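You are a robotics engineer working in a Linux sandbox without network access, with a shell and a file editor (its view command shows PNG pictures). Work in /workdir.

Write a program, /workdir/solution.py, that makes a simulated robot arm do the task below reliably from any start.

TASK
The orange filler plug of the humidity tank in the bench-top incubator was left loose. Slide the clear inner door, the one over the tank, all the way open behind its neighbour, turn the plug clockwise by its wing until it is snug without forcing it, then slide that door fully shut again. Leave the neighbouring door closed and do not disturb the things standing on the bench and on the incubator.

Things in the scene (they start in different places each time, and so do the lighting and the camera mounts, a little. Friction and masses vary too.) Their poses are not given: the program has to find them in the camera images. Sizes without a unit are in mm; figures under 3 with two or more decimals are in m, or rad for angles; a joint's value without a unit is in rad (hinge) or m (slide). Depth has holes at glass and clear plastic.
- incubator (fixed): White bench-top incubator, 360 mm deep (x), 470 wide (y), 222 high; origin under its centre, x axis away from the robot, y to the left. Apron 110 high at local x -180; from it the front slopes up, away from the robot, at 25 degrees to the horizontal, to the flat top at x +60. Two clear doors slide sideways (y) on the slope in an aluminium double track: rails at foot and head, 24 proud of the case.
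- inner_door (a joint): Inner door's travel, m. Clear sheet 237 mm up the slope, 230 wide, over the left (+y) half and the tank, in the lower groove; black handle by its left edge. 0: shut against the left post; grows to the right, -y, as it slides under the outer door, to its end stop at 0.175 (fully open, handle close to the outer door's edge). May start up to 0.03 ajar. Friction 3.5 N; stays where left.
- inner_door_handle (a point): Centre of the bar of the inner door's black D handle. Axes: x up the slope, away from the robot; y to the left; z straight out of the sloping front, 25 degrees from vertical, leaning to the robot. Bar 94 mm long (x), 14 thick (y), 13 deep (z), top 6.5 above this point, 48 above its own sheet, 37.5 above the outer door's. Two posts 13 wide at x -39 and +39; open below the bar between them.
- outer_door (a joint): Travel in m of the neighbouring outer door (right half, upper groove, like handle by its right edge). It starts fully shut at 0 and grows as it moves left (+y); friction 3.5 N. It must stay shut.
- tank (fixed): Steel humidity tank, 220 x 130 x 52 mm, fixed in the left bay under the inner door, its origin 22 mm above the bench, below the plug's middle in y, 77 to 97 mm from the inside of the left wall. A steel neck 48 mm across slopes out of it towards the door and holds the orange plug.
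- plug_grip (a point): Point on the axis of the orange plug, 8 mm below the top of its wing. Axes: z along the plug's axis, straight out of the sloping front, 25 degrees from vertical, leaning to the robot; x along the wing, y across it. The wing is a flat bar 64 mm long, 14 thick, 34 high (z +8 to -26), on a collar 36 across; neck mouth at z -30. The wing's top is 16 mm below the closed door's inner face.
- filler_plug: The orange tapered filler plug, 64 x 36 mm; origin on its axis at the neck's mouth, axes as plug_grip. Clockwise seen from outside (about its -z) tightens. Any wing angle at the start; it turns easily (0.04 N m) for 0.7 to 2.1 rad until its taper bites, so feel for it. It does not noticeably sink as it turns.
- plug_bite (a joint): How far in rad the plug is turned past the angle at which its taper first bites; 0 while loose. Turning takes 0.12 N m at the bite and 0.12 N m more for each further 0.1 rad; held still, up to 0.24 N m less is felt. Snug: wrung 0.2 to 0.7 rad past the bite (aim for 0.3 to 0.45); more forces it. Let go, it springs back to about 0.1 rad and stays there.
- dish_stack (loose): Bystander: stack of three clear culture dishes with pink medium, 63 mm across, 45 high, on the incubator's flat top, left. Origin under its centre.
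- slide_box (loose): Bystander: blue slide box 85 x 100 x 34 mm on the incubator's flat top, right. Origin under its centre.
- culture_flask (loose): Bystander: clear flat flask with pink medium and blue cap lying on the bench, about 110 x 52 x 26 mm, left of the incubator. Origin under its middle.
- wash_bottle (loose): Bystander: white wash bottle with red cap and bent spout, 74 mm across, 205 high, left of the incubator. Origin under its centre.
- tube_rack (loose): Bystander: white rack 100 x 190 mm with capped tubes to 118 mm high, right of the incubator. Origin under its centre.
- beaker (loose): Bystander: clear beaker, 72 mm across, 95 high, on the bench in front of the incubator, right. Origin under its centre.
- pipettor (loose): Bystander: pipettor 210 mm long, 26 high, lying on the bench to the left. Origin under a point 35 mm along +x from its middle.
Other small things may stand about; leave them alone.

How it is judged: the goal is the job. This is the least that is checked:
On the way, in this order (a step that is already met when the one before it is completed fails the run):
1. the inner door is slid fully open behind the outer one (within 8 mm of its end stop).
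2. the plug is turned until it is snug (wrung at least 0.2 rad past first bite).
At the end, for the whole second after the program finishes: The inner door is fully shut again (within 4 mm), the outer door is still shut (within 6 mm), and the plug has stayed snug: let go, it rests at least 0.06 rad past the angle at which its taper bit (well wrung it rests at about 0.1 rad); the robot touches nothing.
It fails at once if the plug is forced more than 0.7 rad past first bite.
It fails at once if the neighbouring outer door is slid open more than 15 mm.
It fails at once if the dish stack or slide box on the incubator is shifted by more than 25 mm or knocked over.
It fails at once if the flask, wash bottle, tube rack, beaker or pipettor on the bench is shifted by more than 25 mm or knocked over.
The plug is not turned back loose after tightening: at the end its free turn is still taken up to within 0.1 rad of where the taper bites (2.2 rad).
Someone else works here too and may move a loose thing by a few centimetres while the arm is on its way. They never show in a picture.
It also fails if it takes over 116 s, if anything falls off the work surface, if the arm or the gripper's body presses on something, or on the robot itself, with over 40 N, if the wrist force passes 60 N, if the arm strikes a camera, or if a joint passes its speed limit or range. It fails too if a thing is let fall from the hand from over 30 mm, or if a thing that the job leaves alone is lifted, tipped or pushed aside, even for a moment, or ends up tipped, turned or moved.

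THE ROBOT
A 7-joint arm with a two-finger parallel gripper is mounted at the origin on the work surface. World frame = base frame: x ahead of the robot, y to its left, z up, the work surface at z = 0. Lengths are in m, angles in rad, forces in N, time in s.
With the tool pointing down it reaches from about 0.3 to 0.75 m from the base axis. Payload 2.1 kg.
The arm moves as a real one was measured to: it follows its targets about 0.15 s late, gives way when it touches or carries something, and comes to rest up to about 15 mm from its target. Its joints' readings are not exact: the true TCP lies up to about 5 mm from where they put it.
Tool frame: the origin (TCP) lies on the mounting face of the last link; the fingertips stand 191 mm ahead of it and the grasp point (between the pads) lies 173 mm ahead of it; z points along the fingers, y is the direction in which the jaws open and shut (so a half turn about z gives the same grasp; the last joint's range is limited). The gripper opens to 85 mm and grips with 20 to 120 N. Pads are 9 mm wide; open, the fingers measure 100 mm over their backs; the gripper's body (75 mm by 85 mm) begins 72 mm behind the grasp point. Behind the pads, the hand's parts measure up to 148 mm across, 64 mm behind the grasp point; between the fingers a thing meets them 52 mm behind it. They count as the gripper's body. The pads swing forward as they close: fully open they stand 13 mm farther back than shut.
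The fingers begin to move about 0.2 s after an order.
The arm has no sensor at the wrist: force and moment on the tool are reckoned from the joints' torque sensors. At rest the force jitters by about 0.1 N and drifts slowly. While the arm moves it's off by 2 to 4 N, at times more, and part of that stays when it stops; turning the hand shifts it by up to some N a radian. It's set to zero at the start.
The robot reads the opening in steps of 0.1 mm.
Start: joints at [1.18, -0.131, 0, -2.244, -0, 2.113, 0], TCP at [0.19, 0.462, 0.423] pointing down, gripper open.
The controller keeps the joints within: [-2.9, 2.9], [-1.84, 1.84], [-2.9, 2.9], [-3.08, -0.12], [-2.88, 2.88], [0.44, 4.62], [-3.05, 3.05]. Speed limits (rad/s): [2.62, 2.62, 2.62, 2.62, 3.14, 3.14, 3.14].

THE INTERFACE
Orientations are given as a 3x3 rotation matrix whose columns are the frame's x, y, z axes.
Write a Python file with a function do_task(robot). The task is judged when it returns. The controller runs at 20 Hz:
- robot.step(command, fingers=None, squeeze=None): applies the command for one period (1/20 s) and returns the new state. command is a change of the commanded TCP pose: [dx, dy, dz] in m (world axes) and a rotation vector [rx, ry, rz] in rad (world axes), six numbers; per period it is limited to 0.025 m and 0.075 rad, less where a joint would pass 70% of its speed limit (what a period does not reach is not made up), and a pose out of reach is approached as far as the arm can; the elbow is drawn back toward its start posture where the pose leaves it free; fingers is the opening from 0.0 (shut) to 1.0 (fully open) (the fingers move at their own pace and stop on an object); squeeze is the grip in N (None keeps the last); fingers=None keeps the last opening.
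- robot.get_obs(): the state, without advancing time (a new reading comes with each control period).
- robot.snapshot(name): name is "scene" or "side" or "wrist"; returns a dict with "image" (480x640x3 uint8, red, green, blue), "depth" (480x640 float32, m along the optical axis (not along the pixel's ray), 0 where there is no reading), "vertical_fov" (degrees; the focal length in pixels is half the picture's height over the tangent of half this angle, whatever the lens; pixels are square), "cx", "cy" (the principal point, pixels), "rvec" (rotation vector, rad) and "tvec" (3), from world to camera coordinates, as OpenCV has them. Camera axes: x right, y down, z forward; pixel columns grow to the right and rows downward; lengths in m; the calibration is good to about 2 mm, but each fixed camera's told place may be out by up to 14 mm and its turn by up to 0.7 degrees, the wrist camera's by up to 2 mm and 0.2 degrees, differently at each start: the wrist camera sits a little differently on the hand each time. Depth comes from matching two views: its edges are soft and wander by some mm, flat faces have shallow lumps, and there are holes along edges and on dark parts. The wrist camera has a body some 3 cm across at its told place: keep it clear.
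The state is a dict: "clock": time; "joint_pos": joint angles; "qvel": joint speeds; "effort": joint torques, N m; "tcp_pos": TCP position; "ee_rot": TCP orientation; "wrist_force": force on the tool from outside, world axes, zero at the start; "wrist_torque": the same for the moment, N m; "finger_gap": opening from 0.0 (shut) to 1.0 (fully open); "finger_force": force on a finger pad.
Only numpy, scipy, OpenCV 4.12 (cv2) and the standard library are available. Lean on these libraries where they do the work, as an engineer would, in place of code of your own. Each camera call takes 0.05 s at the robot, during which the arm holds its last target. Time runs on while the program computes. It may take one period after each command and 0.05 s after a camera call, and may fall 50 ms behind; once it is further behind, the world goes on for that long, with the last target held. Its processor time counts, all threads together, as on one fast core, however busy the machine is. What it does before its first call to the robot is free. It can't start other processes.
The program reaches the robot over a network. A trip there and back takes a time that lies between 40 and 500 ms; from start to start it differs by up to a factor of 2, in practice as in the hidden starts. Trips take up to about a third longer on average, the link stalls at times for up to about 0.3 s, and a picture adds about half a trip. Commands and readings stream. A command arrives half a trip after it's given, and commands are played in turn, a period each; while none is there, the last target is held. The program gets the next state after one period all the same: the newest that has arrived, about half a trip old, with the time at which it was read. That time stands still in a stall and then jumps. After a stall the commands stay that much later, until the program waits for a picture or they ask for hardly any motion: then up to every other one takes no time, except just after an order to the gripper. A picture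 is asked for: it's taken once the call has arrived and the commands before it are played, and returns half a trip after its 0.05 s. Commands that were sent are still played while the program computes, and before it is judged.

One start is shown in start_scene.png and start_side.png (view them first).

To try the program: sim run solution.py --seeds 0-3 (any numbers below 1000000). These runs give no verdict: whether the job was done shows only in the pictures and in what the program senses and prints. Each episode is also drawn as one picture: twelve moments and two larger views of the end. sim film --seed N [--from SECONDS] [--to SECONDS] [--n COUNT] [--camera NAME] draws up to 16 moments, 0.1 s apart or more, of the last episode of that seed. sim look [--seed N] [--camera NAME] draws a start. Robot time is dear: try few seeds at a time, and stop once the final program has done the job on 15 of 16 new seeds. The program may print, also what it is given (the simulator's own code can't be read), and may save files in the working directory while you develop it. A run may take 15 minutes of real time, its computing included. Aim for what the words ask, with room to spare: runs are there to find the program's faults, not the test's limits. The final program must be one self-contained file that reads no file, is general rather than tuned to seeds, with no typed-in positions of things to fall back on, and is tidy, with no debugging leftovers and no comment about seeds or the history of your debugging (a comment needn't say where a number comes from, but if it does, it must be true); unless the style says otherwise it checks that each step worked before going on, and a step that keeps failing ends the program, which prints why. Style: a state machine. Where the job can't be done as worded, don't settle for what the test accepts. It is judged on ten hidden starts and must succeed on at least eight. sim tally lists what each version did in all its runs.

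View /workdir/start_scene.png

View /workdir/start_side.png

```bash
cd /workdir; ls -la; sim --help; sim run --help; sim look --help; sim film --help; nproc; python3 -V
```

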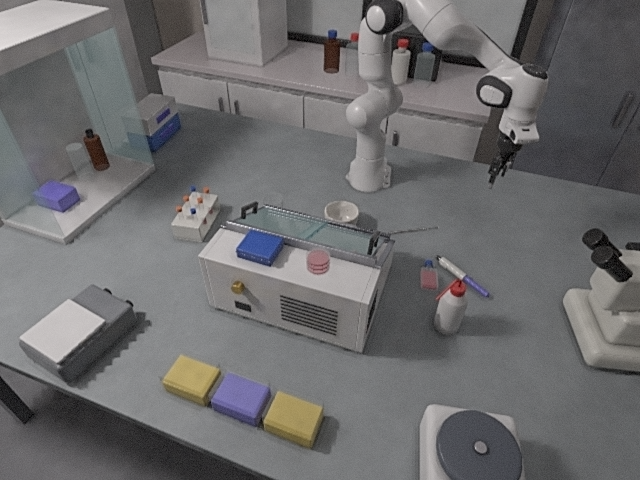

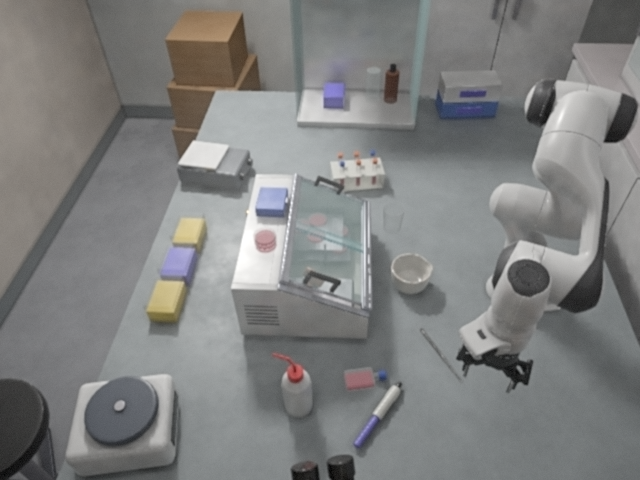

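```text
total 824
drwxr-xr-x  3 agent agent   4096 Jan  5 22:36 .
drwxr-xr-x 23 root  root    4096 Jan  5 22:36 ..
drwxr-xr-x  2 agent agent   4096 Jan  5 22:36 pics
-rw-r--r--  1 agent agent 462734 Jan  1  1970 start_scene.png
-rw-r--r--  1 agent agent 364871 Jan  1  1970 start_side.png
usage: sim [-h] {run,look,film,tally} ...

positional arguments:
  {run,look,film,tally}

options:
  -h, --help            show this help message and exit
usage: sim run [-h] [--seeds SEEDS] [--film] program

positional arguments:
  program

options:
  -h, --help     show this help message and exit
  --seeds SEEDS
  --film
usage: sim look [-h] [--seed SEED] [--camera CAMERA]

options:
  -h, --help       show this help message and exit
  --seed SEED
  --camera CAMERA
usage: sim film [-h] [--seed SEED] [--from START] [--to STOP] [--n N]
                [--camera CAMERA]

options:
  -h, --help       show this help message and exit
  --seed SEED
  --from START
  --to STOP
  --n N
  --camera CAMERA
4
Python 3.13.15
```

```bash
cd /workdir; mkdir -p dev; cat > dev/p0.py <<'E'
import numpy as np, pickle, time
def do_task(robot):
    o=robot.get_obs(); print(o)
    d={n:robot.snapshot(n) for n in ("scene","side","wrist")}
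    d['obs']=robot.get_obs()
    for n in ("scene","side","wrist"): print({k:v for k,v in d[n].items() if k not in('image','depth')})
    print(d['obs']['clock'])
    pickle.dump(d,open('/workdir/dev/s_%d.pkl'%(int(d['scene']['image'].sum())%100000),'wb'))
E
sim run dev/p0.py --seeds 0-3; ls dev pics; sim look --seed 1 --camera wrist
```

```text
seed 0: ran (2.68 s)
  peaks (forces smoothed over 0.04 s; joint_speed as a share of its limit): {'wrist_N': 0.04, 'joint_speed': 0.0}
  printed:
    {'clock': 0.0, 'joint_pos': array([ 1.17999822e+00, -1.31630724e-01,  2.98276085e-06, -2.24485072e+00,
           -2.88011894e-07,  2.11255601e+00,  2.88472946e-06]), 'qvel': array([-3.49270827e-03, -1.45983474e-03, -2.88925955e-03, -5.63795598e-05,
            1.76902288e-03,  5.45014681e-03,  6.55655819e-04]), 'effort': array([-6.04273788e-03, -2.63481048e+01, -1.23966099e-01,  2.33511393e+01,
            6.86116189e-01,  2.44936338e+00,  1.70999882e-02]), 'tcp_pos': array([0.19035069, 0.46203343, 0.42244219]), 'ee_rot': array([[ 3.80926183e-01,  9.24605418e-01, -2.52336996e-04],
           [ 9.24605214e-01, -3.80926267e-01, -6.14166705e-04],
           [-6.63983654e-04,  6.40076242e-07, -9.99999780e-01]]), 'wrist_force': array([0., 0., 0.]), 'wrist_torque': array([-0.0029703 , -0.0019213 , -0.00446781]), 'finger_force': 0.0, 'finger_gap': 1.0005386416861828}
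    {'vertical_fov': 57.357524090956126, 'cx': 318.65188991663274, 'cy': 237.8355784035221, 'rvec': array([ 1.41790283,  2.09043214, -0.89390067]), 'tvec': array([ 0.19922767, -0.24715852,  1.82536902])}
    {'vertical_fov': 49.486346005930436, 'cx': 322.7579930631018, 'cy': 242.98387702549851, 'rvec': array([ 0.15780719, -2.8856369 ,  1.18133101]), 'tvec': array([0.56681126, 0.15333256, 1.5847746 ])}
    {'vertical_fov': 65.27958418531495, 'cx': 312.25513188824374, 'cy': 243.54327248695392, 'rvec': array([-0.59228723, -2.99266508, -0.45238697]), 'tvec': array([ 0.022734  , -0.51617719,  0.26205952])}
    1.2083
seed 1: ran (2.27 s)
  peaks (forces smoothed over 0.04 s; joint_speed as a share of its limit): {'wrist_N': 0.04, 'joint_speed': 0.0}
  printed:
    {'clock': 0.0, 'joint_pos': array([ 1.18000009e+00, -1.31629010e-01,  3.75152604e-07, -2.24485258e+00,
            2.40184844e-07,  2.11256096e+00, -8.11075309e-07]), 'qvel': array([-0.00297989, -0.00015745,  0.00380149,  0.00297745,  0.00220923,
            0.0027882 ,  0.00166037]), 'effort': array([-5.20099818e-03, -2.63418415e+01, -1.20955082e-01,  2.33585951e+01,
            6.91695496e-01,  2.45176894e+00,  1.70019211e-02]), 'tcp_pos': array([0.19035112, 0.46203352, 0.42244091]), 'ee_rot': array([[ 3.80923679e-01,  9.24606450e-01, -2.52550090e-04],
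           [ 9.24606247e-01, -3.80923763e-01, -6.12596161e-04],
           [-6.62612692e-04, -1.57007223e-07, -9.99999780e-01]]), 'wrist_force': array([0., 0., 0.]), 'wrist_torque': array([ 0.00440888, -0.0100873 ,  0.00298443]), 'finger_force': 0.0, 'finger_gap': 1.0005386416861828}
    {'vertical_fov': 57.357524090956126, 'cx': 318.65188991663274, 'cy': 237.8355784035221, 'rvec': array([ 1.4389546 ,  2.062902  , -0.89664972]), 'tvec': array([ 0.1905908 , -0.26698166,  1.79933409])}
    {'vertical_fov': 49.486346005930436, 'cx': 322.7579930631018, 'cy': 242.98387702549851, 'rvec': array([ 0.08549201, -2.87332139,  1.1757237 ]), 'tvec': array([0.57045188, 0.12873746, 1.60741664])}
    {'vertical_fov': 65.27958418531495, 'cx': 312.25513188824374, 'cy': 243.54327248695392, 'rvec': array([-0.59228716, -2.99266507, -0.45238695]), 'tvec': array([ 0.02273335, -0.51617724,  0.26205941])}
    0.875
seed 2: ran (2.39 s)
  peaks (forces smoothed over 0.04 s; joint_speed as a share of its limit): {'wrist_N': 0.04, 'joint_speed': 0.0}
  printed:
    {'clock': 0.0, 'joint_pos': array([ 1.18000261e+00, -1.31628946e-01,  1.57773508e-06, -2.24485090e+00,
           -1.79411738e-06,  2.11256246e+00,  4.35037369e-07]), 'qvel': array([ 0.00220031,  0.00124176,  0.00211673, -0.00261303,  0.00177632,
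            0.00099882,  0.00057632]), 'effort': array([-6.15573098e-03, -2.63475905e+01, -1.30316143e-01,  2.33510710e+01,
            6.87832099e-01,  2.44978847e+00,  1.03251928e-02]), 'tcp_pos': array([0.1903497 , 0.46203471, 0.42244179]), 'ee_rot': array([[ 3.80920433e-01,  9.24607788e-01, -2.49600718e-04],
           [ 9.24607586e-01, -3.80920515e-01, -6.10433699e-04],
           [-6.59489786e-04,  1.74395140e-06, -9.99999783e-01]]), 'wrist_force': array([0., 0., 0.]), 'wrist_torque': array([ 0.00111036,  0.00579282, -0.00315499]), 'finger_force': 0.0, 'finger_gap': 1.0005386416861828}
    {'vertical_fov': 57.357524090956126, 'cx': 318.65188991663274, 'cy': 237.8355784035221, 'rvec': array([ 1.43423254,  2.08728043, -0.92196909]), 'tvec': array([ 0.21690433, -0.26985362,  1.8226417 ])}
    {'vertical_fov': 49.486346005930436, 'cx': 322.7579930631018, 'cy': 242.98387702549851, 'rvec': array([ 0.14739891, -2.86966053,  1.16614213]), 'tvec': array([0.59726734, 0.15129754, 1.61922612])}
    {'vertical_fov': 65.27958418531495, 'cx': 312.25513188824374, 'cy': 243.54327248695392, 'rvec': array([-0.59228622, -2.99266518, -0.45238719]), 'tvec': array([ 0.02273149, -0.51617713,  0.26205986])}
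    0.9833
seed 3: ran (2.63 s)
  peaks (forces smoothed over 0.04 s; joint_speed as a share of its limit): {'wrist_N': 0.04, 'joint_speed': 0.0}
  printed:
    {'clock': 0.0, 'joint_pos': array([ 1.18000079e+00, -1.31629282e-01, -2.89814330e-07, -2.24485111e+00,
            2.75674306e-06,  2.11255997e+00,  1.02463987e-06]), 'qvel': array([ 3.69751739e-04,  1.93389343e-03, -6.76963527e-04, -1.79650841e-03,
            7.72865125e-05, -2.00753375e-03,  1.18996849e-04]), 'effort': array([ 2.03194456e-04, -2.63449159e+01, -1.27046121e-01,  2.33453510e+01,
            6.87669264e-01,  2.45342387e+00,  1.83091075e-02]), 'tcp_pos': array([0.19035108, 0.46203377, 0.42244164]), 'ee_rot': array([[ 3.80926536e-01,  9.24605272e-01, -2.54334292e-04],
           [ 9.24605070e-01, -3.80926621e-01, -6.11037448e-04],
           [-6.61851148e-04, -2.39839757e-06, -9.99999781e-01]]), 'wrist_force': array([0., 0., 0.]), 'wrist_torque': array([-0.0029343 , -0.0040792 , -0.00623781]), 'finger_force': 0.0, 'finger_gap': 1.0005386416861828}
    {'vertical_fov': 57.357524090956126, 'cx': 318.65188991663274, 'cy': 237.8355784035221, 'rvec': array([ 1.43497348,  2.0888104 , -0.91551418]), 'tvec': array([ 0.2271516 , -0.27226869,  1.82168827])}
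    {'vertical_fov': 49.486346005930436, 'cx': 322.7579930631018, 'cy': 242.98387702549851, 'rvec': array([ 0.13526664, -2.85554155,  1.22467181]), 'tvec': array([0.55897886, 0.17748432, 1.6034793 ])}
    {'vertical_fov': 65.27958418531495, 'cx': 312.25513188824374, 'cy': 243.54327248695392, 'rvec': array([-0.59228671, -2.99266522, -0.45238713]), 'tvec': array([ 0.02273314, -0.51617728,  0.26205933])}
    1.2083
4 run
dev:
p0.py
s_16517.pkl
s_19958.pkl
s_60177.pkl
s_62632.pkl

pics:
picture: /workdir/pics/look_1.png
```

```bash
cd /workdir; cat > dev/u.py <<'E'
import numpy as np, cv2, pickle, glob
np.set_printoptions(precision=4,suppress=True,linewidth=160)
def cam(s):
    R=cv2.Rodrigues(s['rvec'])[0]; return R.T,-R.T@s['tvec']
def cloud(s):
    f=240/np.tan(np.radians(s['vertical_fov'])/2); v,u=np.mgrid[:480,:640]; d=s['depth']
    P=np.stack([(u-s['cx'])/f*d,(v-s['cy'])/f*d,d],-1); R,t=cam(s); return P@R.T+t
def dcol(d,a,b):
    im=cv2.applyColorMap((np.clip((d-a)/(b-a),0,1)*255).astype(np.uint8),cv2.COLORMAP_TURBO); return im
E
cat > dev/a0.py <<'E'
from u import *
rows=[]
for f in sorted(glob.glob('s_*.pkl')):
    d=pickle.load(open(f,'rb')); o=d['obs']
    R,t=cam(d['wrist']); print(o['ee_rot'].T@R,o['ee_rot'].T@(t-o['tcp_pos']), cam(d['scene'])[1],cam(d['side'])[1])
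    r=[]
    for n in('scene','side'):
        P=cloud(d[n]); m=d[n]['depth']>0; p=P[m]; c=d[n]['image'][m][:,::-1]
        k=(p[:,0]>0)&(p[:,0]<1)&(abs(p[:,1])<.5)&(p[:,2]<.35); p=p[k];c=c[k]; i=np.argsort(p[:,2]);p=p[i];c=c[i]
        a=np.zeros((200,200,3),np.uint8);b=a.copy(); rr=((1-p[:,0])*199).astype(int);cc=((.5-p[:,1])*199).astype(int)
        a[rr,cc]=c; b[rr,cc]=dcol(p[:,2:3],0,.3)[:,0]; r+=[a,b]
    rows.append(np.hstack(r))
cv2.imwrite('o.png',cv2.resize(np.vstack(rows),None,fx=2,fy=2,interpolation=0))
cv2.imwrite('o2.png',np.vstack([np.hstack([d[n]['image'][...,::-1],dcol(cloud(d[n])[...,2],-.05,.35)*(d[n]['depth']>0)[...,None].astype(np.uint8)]) for n in('scene','side','wrist')]))
E
cd dev; python3 a0.py
```

View /workdir/dev/o.png

View /workdir/dev/o2.png

```text
[[-0.0001  0.9552  0.2961]
 [-1.      0.0001 -0.0005]
 [-0.0005 -0.2961  0.9552]] [-0.084   0.0229  0.0196] [1.4935 0.347  1.0457] [0.4672 1.0868 1.2311]
[[-0.0001  0.9552  0.2961]
 [-1.      0.0001 -0.0005]
 [-0.0005 -0.2961  0.9552]] [-0.084   0.0229  0.0196] [1.491  0.362  1.0429] [0.4865 1.0771 1.2667]
[[-0.0001  0.9552  0.2961]
 [-1.      0.0001 -0.0005]
 [-0.0005 -0.2961  0.9552]] [-0.084   0.0229  0.0196] [1.4749 0.348  1.066 ] [0.4878 1.0553 1.2267]
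[[-0.0001  0.9552  0.2961]
 [-1.      0.0001 -0.0005]
 [-0.0005 -0.2961  0.9552]] [-0.084   0.0229  0.0196] [1.4815 0.3267 1.0215] [0.4872 1.0691 1.2431]
```

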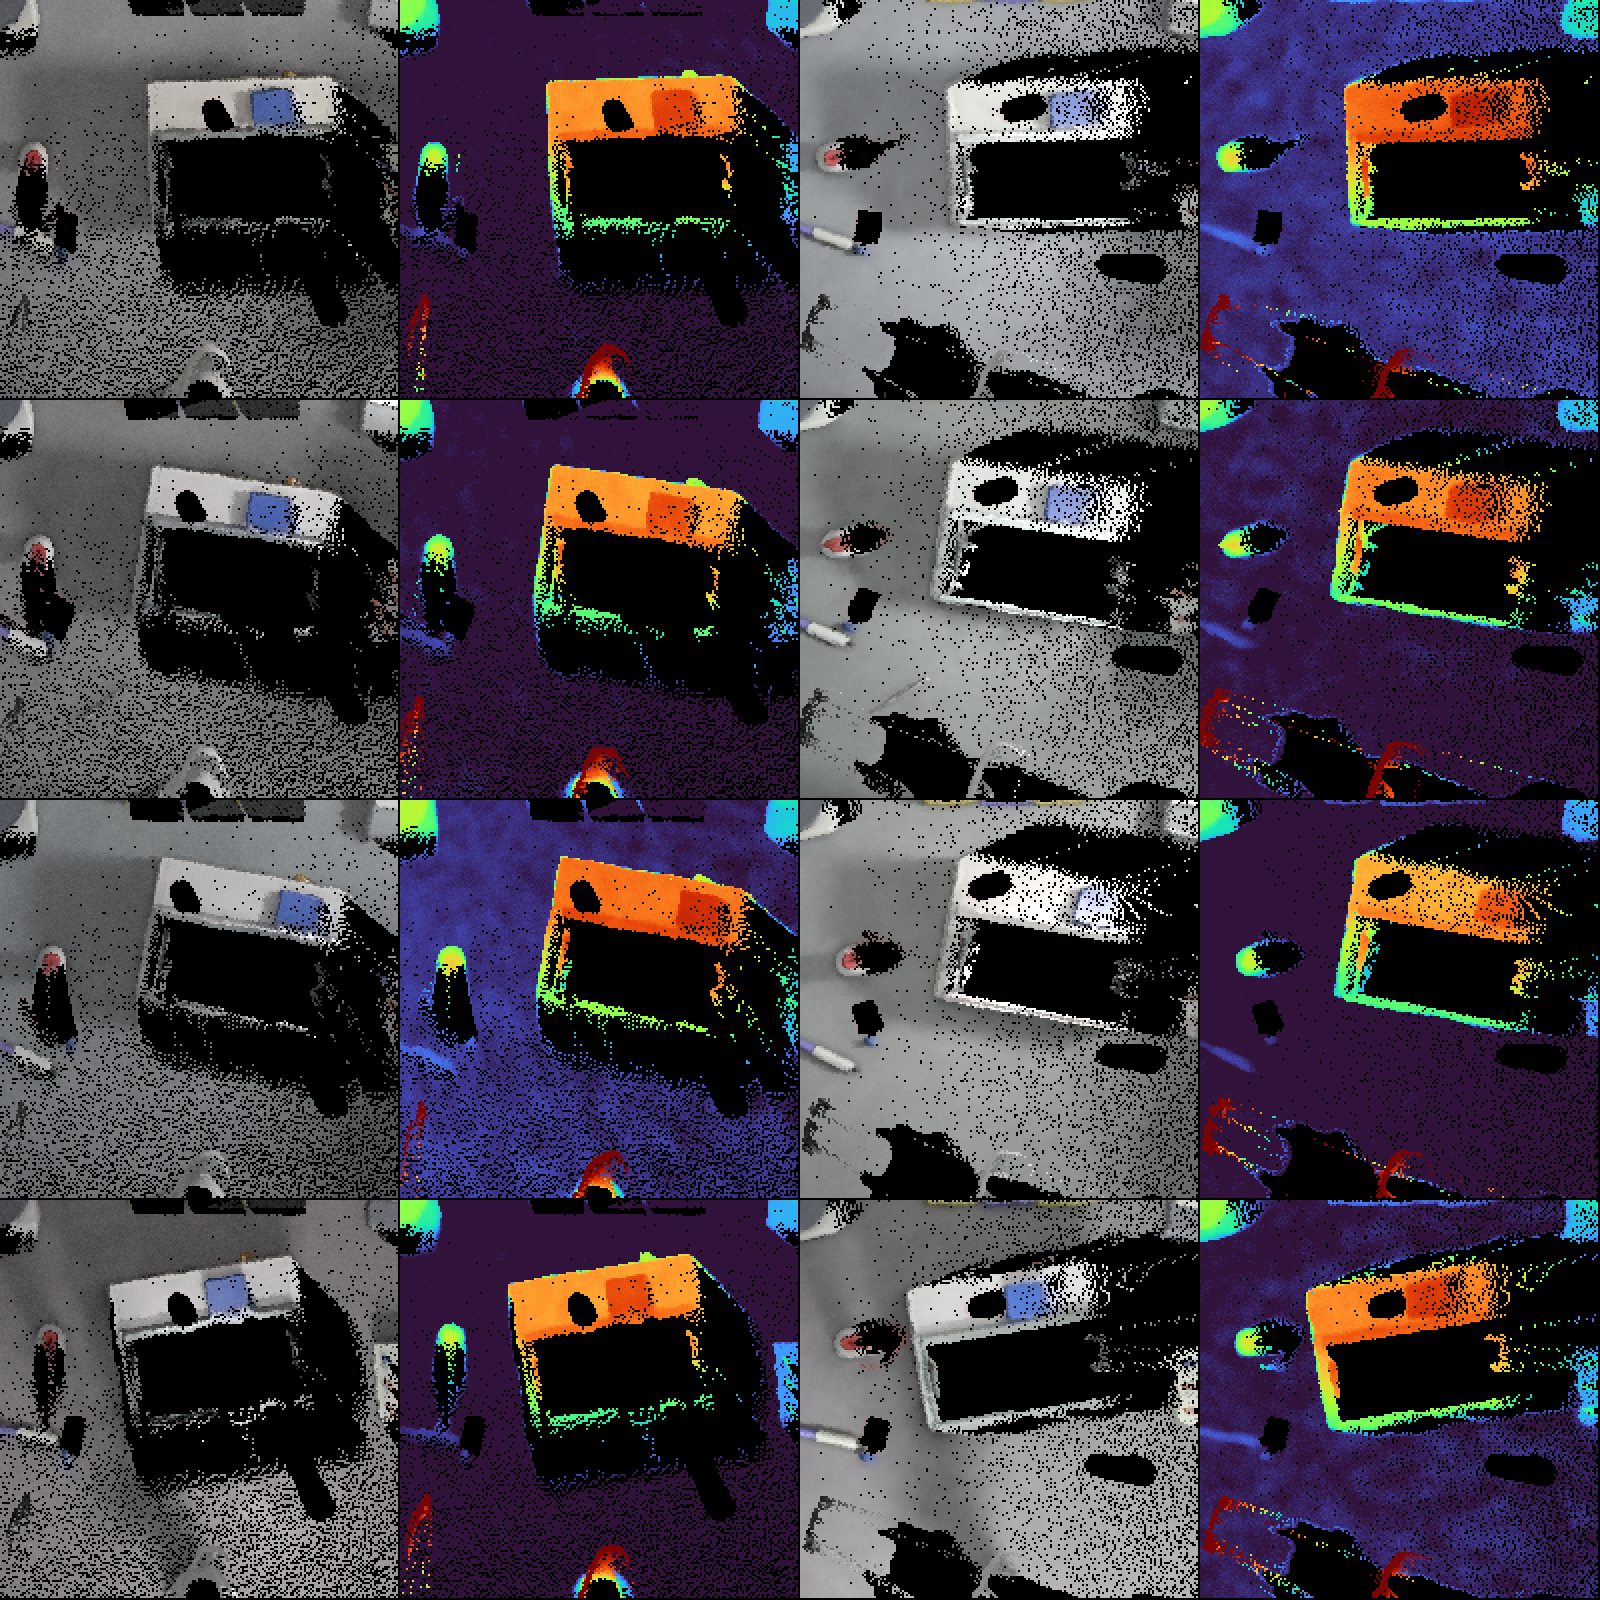

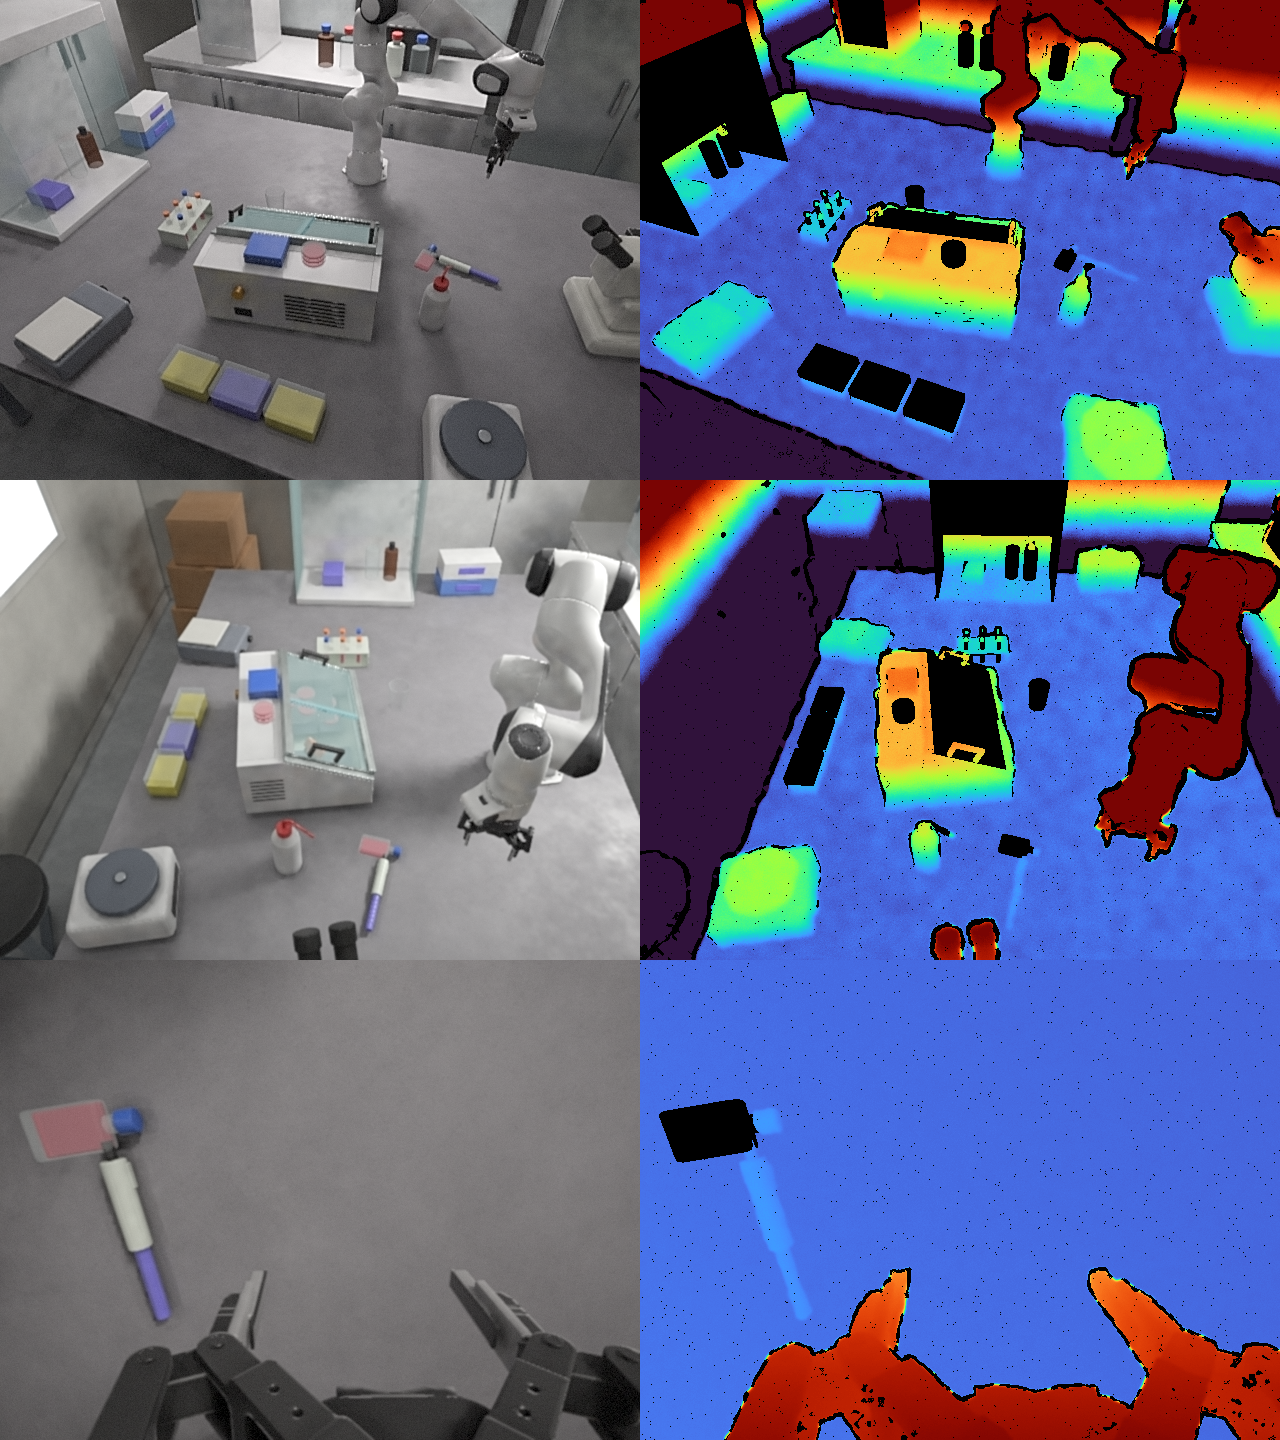

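```bash
cd /workdir; cat > dev/base.py <<'E'
import numpy as np, cv2, pickle
from scipy import ndimage
from scipy.optimize import least_squares
from scipy.spatial.transform import Rotation
np.set_printoptions(precision=4,suppress=True,linewidth=160)
SLOPE=np.radians(25); DT=.05
def rot(v): return Rotation.from_rotvec(v).as_matrix()
def rotvec(R): return Rotation.from_matrix(R).as_rotvec()
def points(s,k=2):
    f=240/np.tan(np.radians(s['vertical_fov'])/2); v,u=np.mgrid[:480:k,:640:k]; d=s['depth'][::k,::k]
    P=np.stack([(u-s['cx'])/f*d,(v-s['cy'])/f*d,d],-1)[d>0]; return (P-s['tvec'])@rot(s['rvec'])
def case_dist(p,q):
    l=(p-[q[0],q[1],0])@rot([0,0,q[2]])
    return np.max([abs(l[:,0])-.18,abs(l[:,1])-.235,l[:,2]-.222,-(l[:,0]+.18)*np.sin(SLOPE)+(l[:,2]-.11)*np.cos(SLOPE)],0)
def coarse(ss):
    ps=[]
    for s in ss:
        p=points(s); p=p[(p[:,0]>.2)&(p[:,0]<1.05)&(abs(p[:,1])<.6)]
        b=p[abs(p[:,2])<.04][::10]
        c=least_squares(lambda c:b[:,:2]@c[:2]+c[2]-b[:,2],[0,0,np.median(b[:,2])],loss='cauchy',f_scale=.004).x
        p[:,2]-=p[:,:2]@c[:2]+c[2]; ps.append(p[(p[:,2]>.04)&(p[:,2]<.235)])
    p=np.vstack(ps); top=p[p[:,2]>.21]
    ij=((top[:,:2]-top[:,:2].min(0))/.012).astype(int); g=np.zeros(ij.max(0)+1,bool); g[tuple(ij.T)]=1
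    lab=ndimage.label(ndimage.binary_opening(g))[0][tuple(ij.T)]; top=top[lab==np.bincount(lab[lab>0]).argmax()]
    c,(w,h),a=cv2.minAreaRect(top[:,:2].astype(np.float32)); yaw=np.radians(a if w<h else a+90); yaw=(yaw+np.pi/2)%np.pi-np.pi/2
    q=np.array([c[0]-.11*np.cos(yaw),c[1]-.11*np.sin(yaw),yaw]); q0=q
    p=p[abs(case_dist(p,q))<.04]
    q=least_squares(lambda q:case_dist(p,q),q,loss='cauchy',f_scale=.006).x
    print(q0,q,w,h,len(p),np.mean(abs(case_dist(p,q))<.012))
    return q
class Arm:
    def __init__(s,r):
        s.r=r; s.o=r.get_obs(); s.p=s.o['tcp_pos'].copy(); s.R=s.o['ee_rot'].copy(); s.log=[]; s.tag=''
    def step(s,p=None,R=None,**k):
        p=s.p if p is None else p; R=s.R if R is None else R
        s.o=s.r.step(np.r_[p-s.p,rotvec(R@s.R.T)],**k); s.p=p; s.R=R; s.log.append(dict(s.o,p=p,R=R,tag=s.tag))
    def wait(s,t,**k):
        for _ in range(round(t/DT)): s.step(**k); k={}
    def move(s,p,R,v=.25,w=.8):
        p0,R0=s.p,s.R; r=rotvec(R@R0.T); n=int(max(np.linalg.norm(p-p0)/v,np.linalg.norm(r)/w,.15)*1.57/DT)+1
        for i in range(1,n+1):
            a=.5-.5*np.cos(np.pi*i/n); s.step(p0+a*(p-p0),rot(a*r)@R0)
    def err(s,p,R): return p-s.o['tcp_pos'],rotvec(R@s.o['ee_rot'].T)
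def frame(q):
    Z=rot([0,0,q[2]]); return np.array([q[0],q[1],0])+Z@[-.18,0,.11], Z@rot([0,-SLOPE,0])
E
cat dev/base.py > dev/p1.py; cat >> dev/p1.py <<'E'
def do_task(robot):
    a=Arm(robot); q=coarse([robot.snapshot(n) for n in('scene','side')]); O,F=frame(q); R=F@np.diag([1,-1,-1.])
    S=[]
    for l in ([.15,.05,.46],[.15,.17,.38],[.13,.19,.30]):
        p=O+F@l; a.move(p,R); a.wait(1); print(a.o['clock'],a.err(p,R),a.o['joint_pos'],a.o['wrist_force'],a.o['wrist_torque'])
        S.append(robot.snapshot('wrist'))
    for i in range(4):
        e,r=a.err(p,R); a.move(a.p+e,rot(r)@a.R); a.wait(.8); print(a.o['clock'],a.err(p,R))
    a.wait(1.5,fingers=.4); S.append(robot.snapshot('wrist'))
    a.tag='spin'
    a.move(a.p,a.R@rot([0,0,-2])); a.wait(1); print(a.err(p,a.R))
    for i in range(100): a.step(R=a.R@rot([0,0,.02]))
    a.wait(1); print(a.err(p,a.R))
    pickle.dump(dict(q=q,S=S,log=a.log),open('/workdir/dev/w_%d.pkl'%(q[0]*1e4),'wb'))
E
cd dev; python3 -c "
from base import *
import glob
for f in glob.glob('s_*.pkl'):
    d=pickle.load(open(f,'rb')); coarse([d['scene'],d['side']])
" && cd .. && sim run dev/p1.py --seeds 0-1
```

```text
[ 0.6267 -0.0921 -0.0991] [ 0.6212 -0.0885 -0.1475] 0.4752557873725891 0.17204004526138306 5260 0.9114068441064639
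[ 0.6366 -0.0341  0.2114] [ 0.6445 -0.0296  0.1682] 0.1778428852558136 0.4758959114551544 5793 0.8988434317279476
[ 0.6358 -0.1083 -0.1574] [ 0.6353 -0.1041 -0.1768] 0.48887890577316284 0.15852373838424683 5478 0.9001460387002556
[ 0.6121 -0.1129  0.0469] [ 0.6177 -0.1126  0.0331] 0.16174335777759552 0.4770451784133911 5308 0.9165410700828938
seed 0: ran (29.12 s)
  peaks (forces smoothed over 0.04 s; joint_speed as a share of its limit): {'wrist_N': 1.9, 'joint_speed': 0.25}
  printed:
    [ 0.6358 -0.1083 -0.1574] [ 0.6353 -0.1041 -0.1768] 0.48887890577316284 0.15852373838424683 5478 0.9001460387002556
    5.2417 (array([ 0.0032, -0.0008,  0.002 ]), array([ 0.0064, -0.0168,  0.0036])) [ 0.192  -0.6079 -0.1681 -2.3503 -0.2289  2.1514  0.2988] [ 4.0826 -6.321   2.0455] [-0.7258 -0.2864 -0.6733]
    7.675 (array([0.0016, 0.0003, 0.0021]), array([-0.0011, -0.0211, -0.0125])) [ 0.1385 -0.3615  0.0721 -2.3367 -0.1774  2.3561  0.4761] [ 4.5053 -5.6121  1.8045] [-0.6471 -0.3381 -0.6282]
    9.6833 (array([-0.0023, -0.0004,  0.0037]), array([-0.005 , -0.0259, -0.0088])) [ 0.1266 -0.1998  0.0999 -2.3928 -0.2465  2.5609  0.5779] [ 4.236  -6.4863  2.145 ] [-0.7624 -0.3302 -0.6892]
    11.1833 (array([-0.0016, -0.001 , -0.0008]), array([ 0.0033, -0.0054,  0.0015]))
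    12.3083 (array([-0.0013, -0.0011, -0.0001]), array([ 0.0022, -0.0027,  0.0008]))
    13.3417 (array([-0.0002, -0.    ,  0.    ]), array([0.0009, 0.0005, 0.0018]))
    14.3917 (array([-0.0001,  0.0001,  0.0001]), array([0.0007, 0.0008, 0.0019]))
    (array([0.0002, 0.0005, 0.0001]), array([-0.0058, -0.0218,  0.0199]))
    (array([-0.0003,  0.0013,  0.0002]), array([ 0.0198, -0.0262, -0.0123]))
seed 1: ran (28.08 s)
  peaks (forces smoothed over 0.04 s; joint_speed as a share of its limit): {'wrist_N': 1.85, 'joint_speed': 0.23}
  printed:
    [ 0.6366 -0.0341  0.2114] [ 0.6445 -0.0296  0.1682] 0.1778428852558136 0.4758959114551544 5793 0.8988434317279476
    5.0167 (array([ 0.0032, -0.001 ,  0.002 ]), array([ 0.0033, -0.0179,  0.0059])) [ 0.261  -0.6472 -0.2497 -2.3701 -0.1147  2.1529 -0.0907] [-5.9393  0.3108 -2.0496] [-0.04    0.6486 -0.0283]
    7.3333 (array([-0.0003, -0.0005,  0.0019]), array([ 0.0215, -0.0204, -0.0137])) [ 0.2187 -0.5105  0.0265 -2.4724 -0.0404  2.3724  0.0819] [-4.4504  0.1246 -0.8215] [-0.0375  0.5608 -0.0241]
    9.2167 (array([-0.002 ,  0.001 ,  0.0038]), array([ 0.0057, -0.0247, -0.0098])) [ 0.2187 -0.3638  0.0626 -2.5688 -0.0405  2.614   0.1342] [-5.8449 -0.1328 -0.7413] [-0.031   0.5365 -0.0461]
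    10.6167 (array([-0.0025,  0.0004, -0.0003]), array([-0.0032, -0.0036,  0.0021]))
    11.6583 (array([-0.0018, -0.0008, -0.0006]), array([ 0.0011, -0.0016,  0.0003]))
    12.7083 (array([ 0.0003, -0.0004, -0.0001]), array([ 0.0017, -0.0006,  0.0004]))
    13.7667 (array([ 0.0003, -0.0005, -0.0001]), array([0.0016, 0.0006, 0.0003]))
    (array([ 0.0014, -0.0025,  0.0002]), array([ 0.0072, -0.0185,  0.013 ]))
    (array([ 0.001 , -0.0015,  0.0003]), array([ 0.0113, -0.027 , -0.0131]))
seed 0 drawn, picture: /workdir/pics/film_6_0.png
seed 1 drawn, picture: /workdir/pics/film_6_1.png
2 run
```

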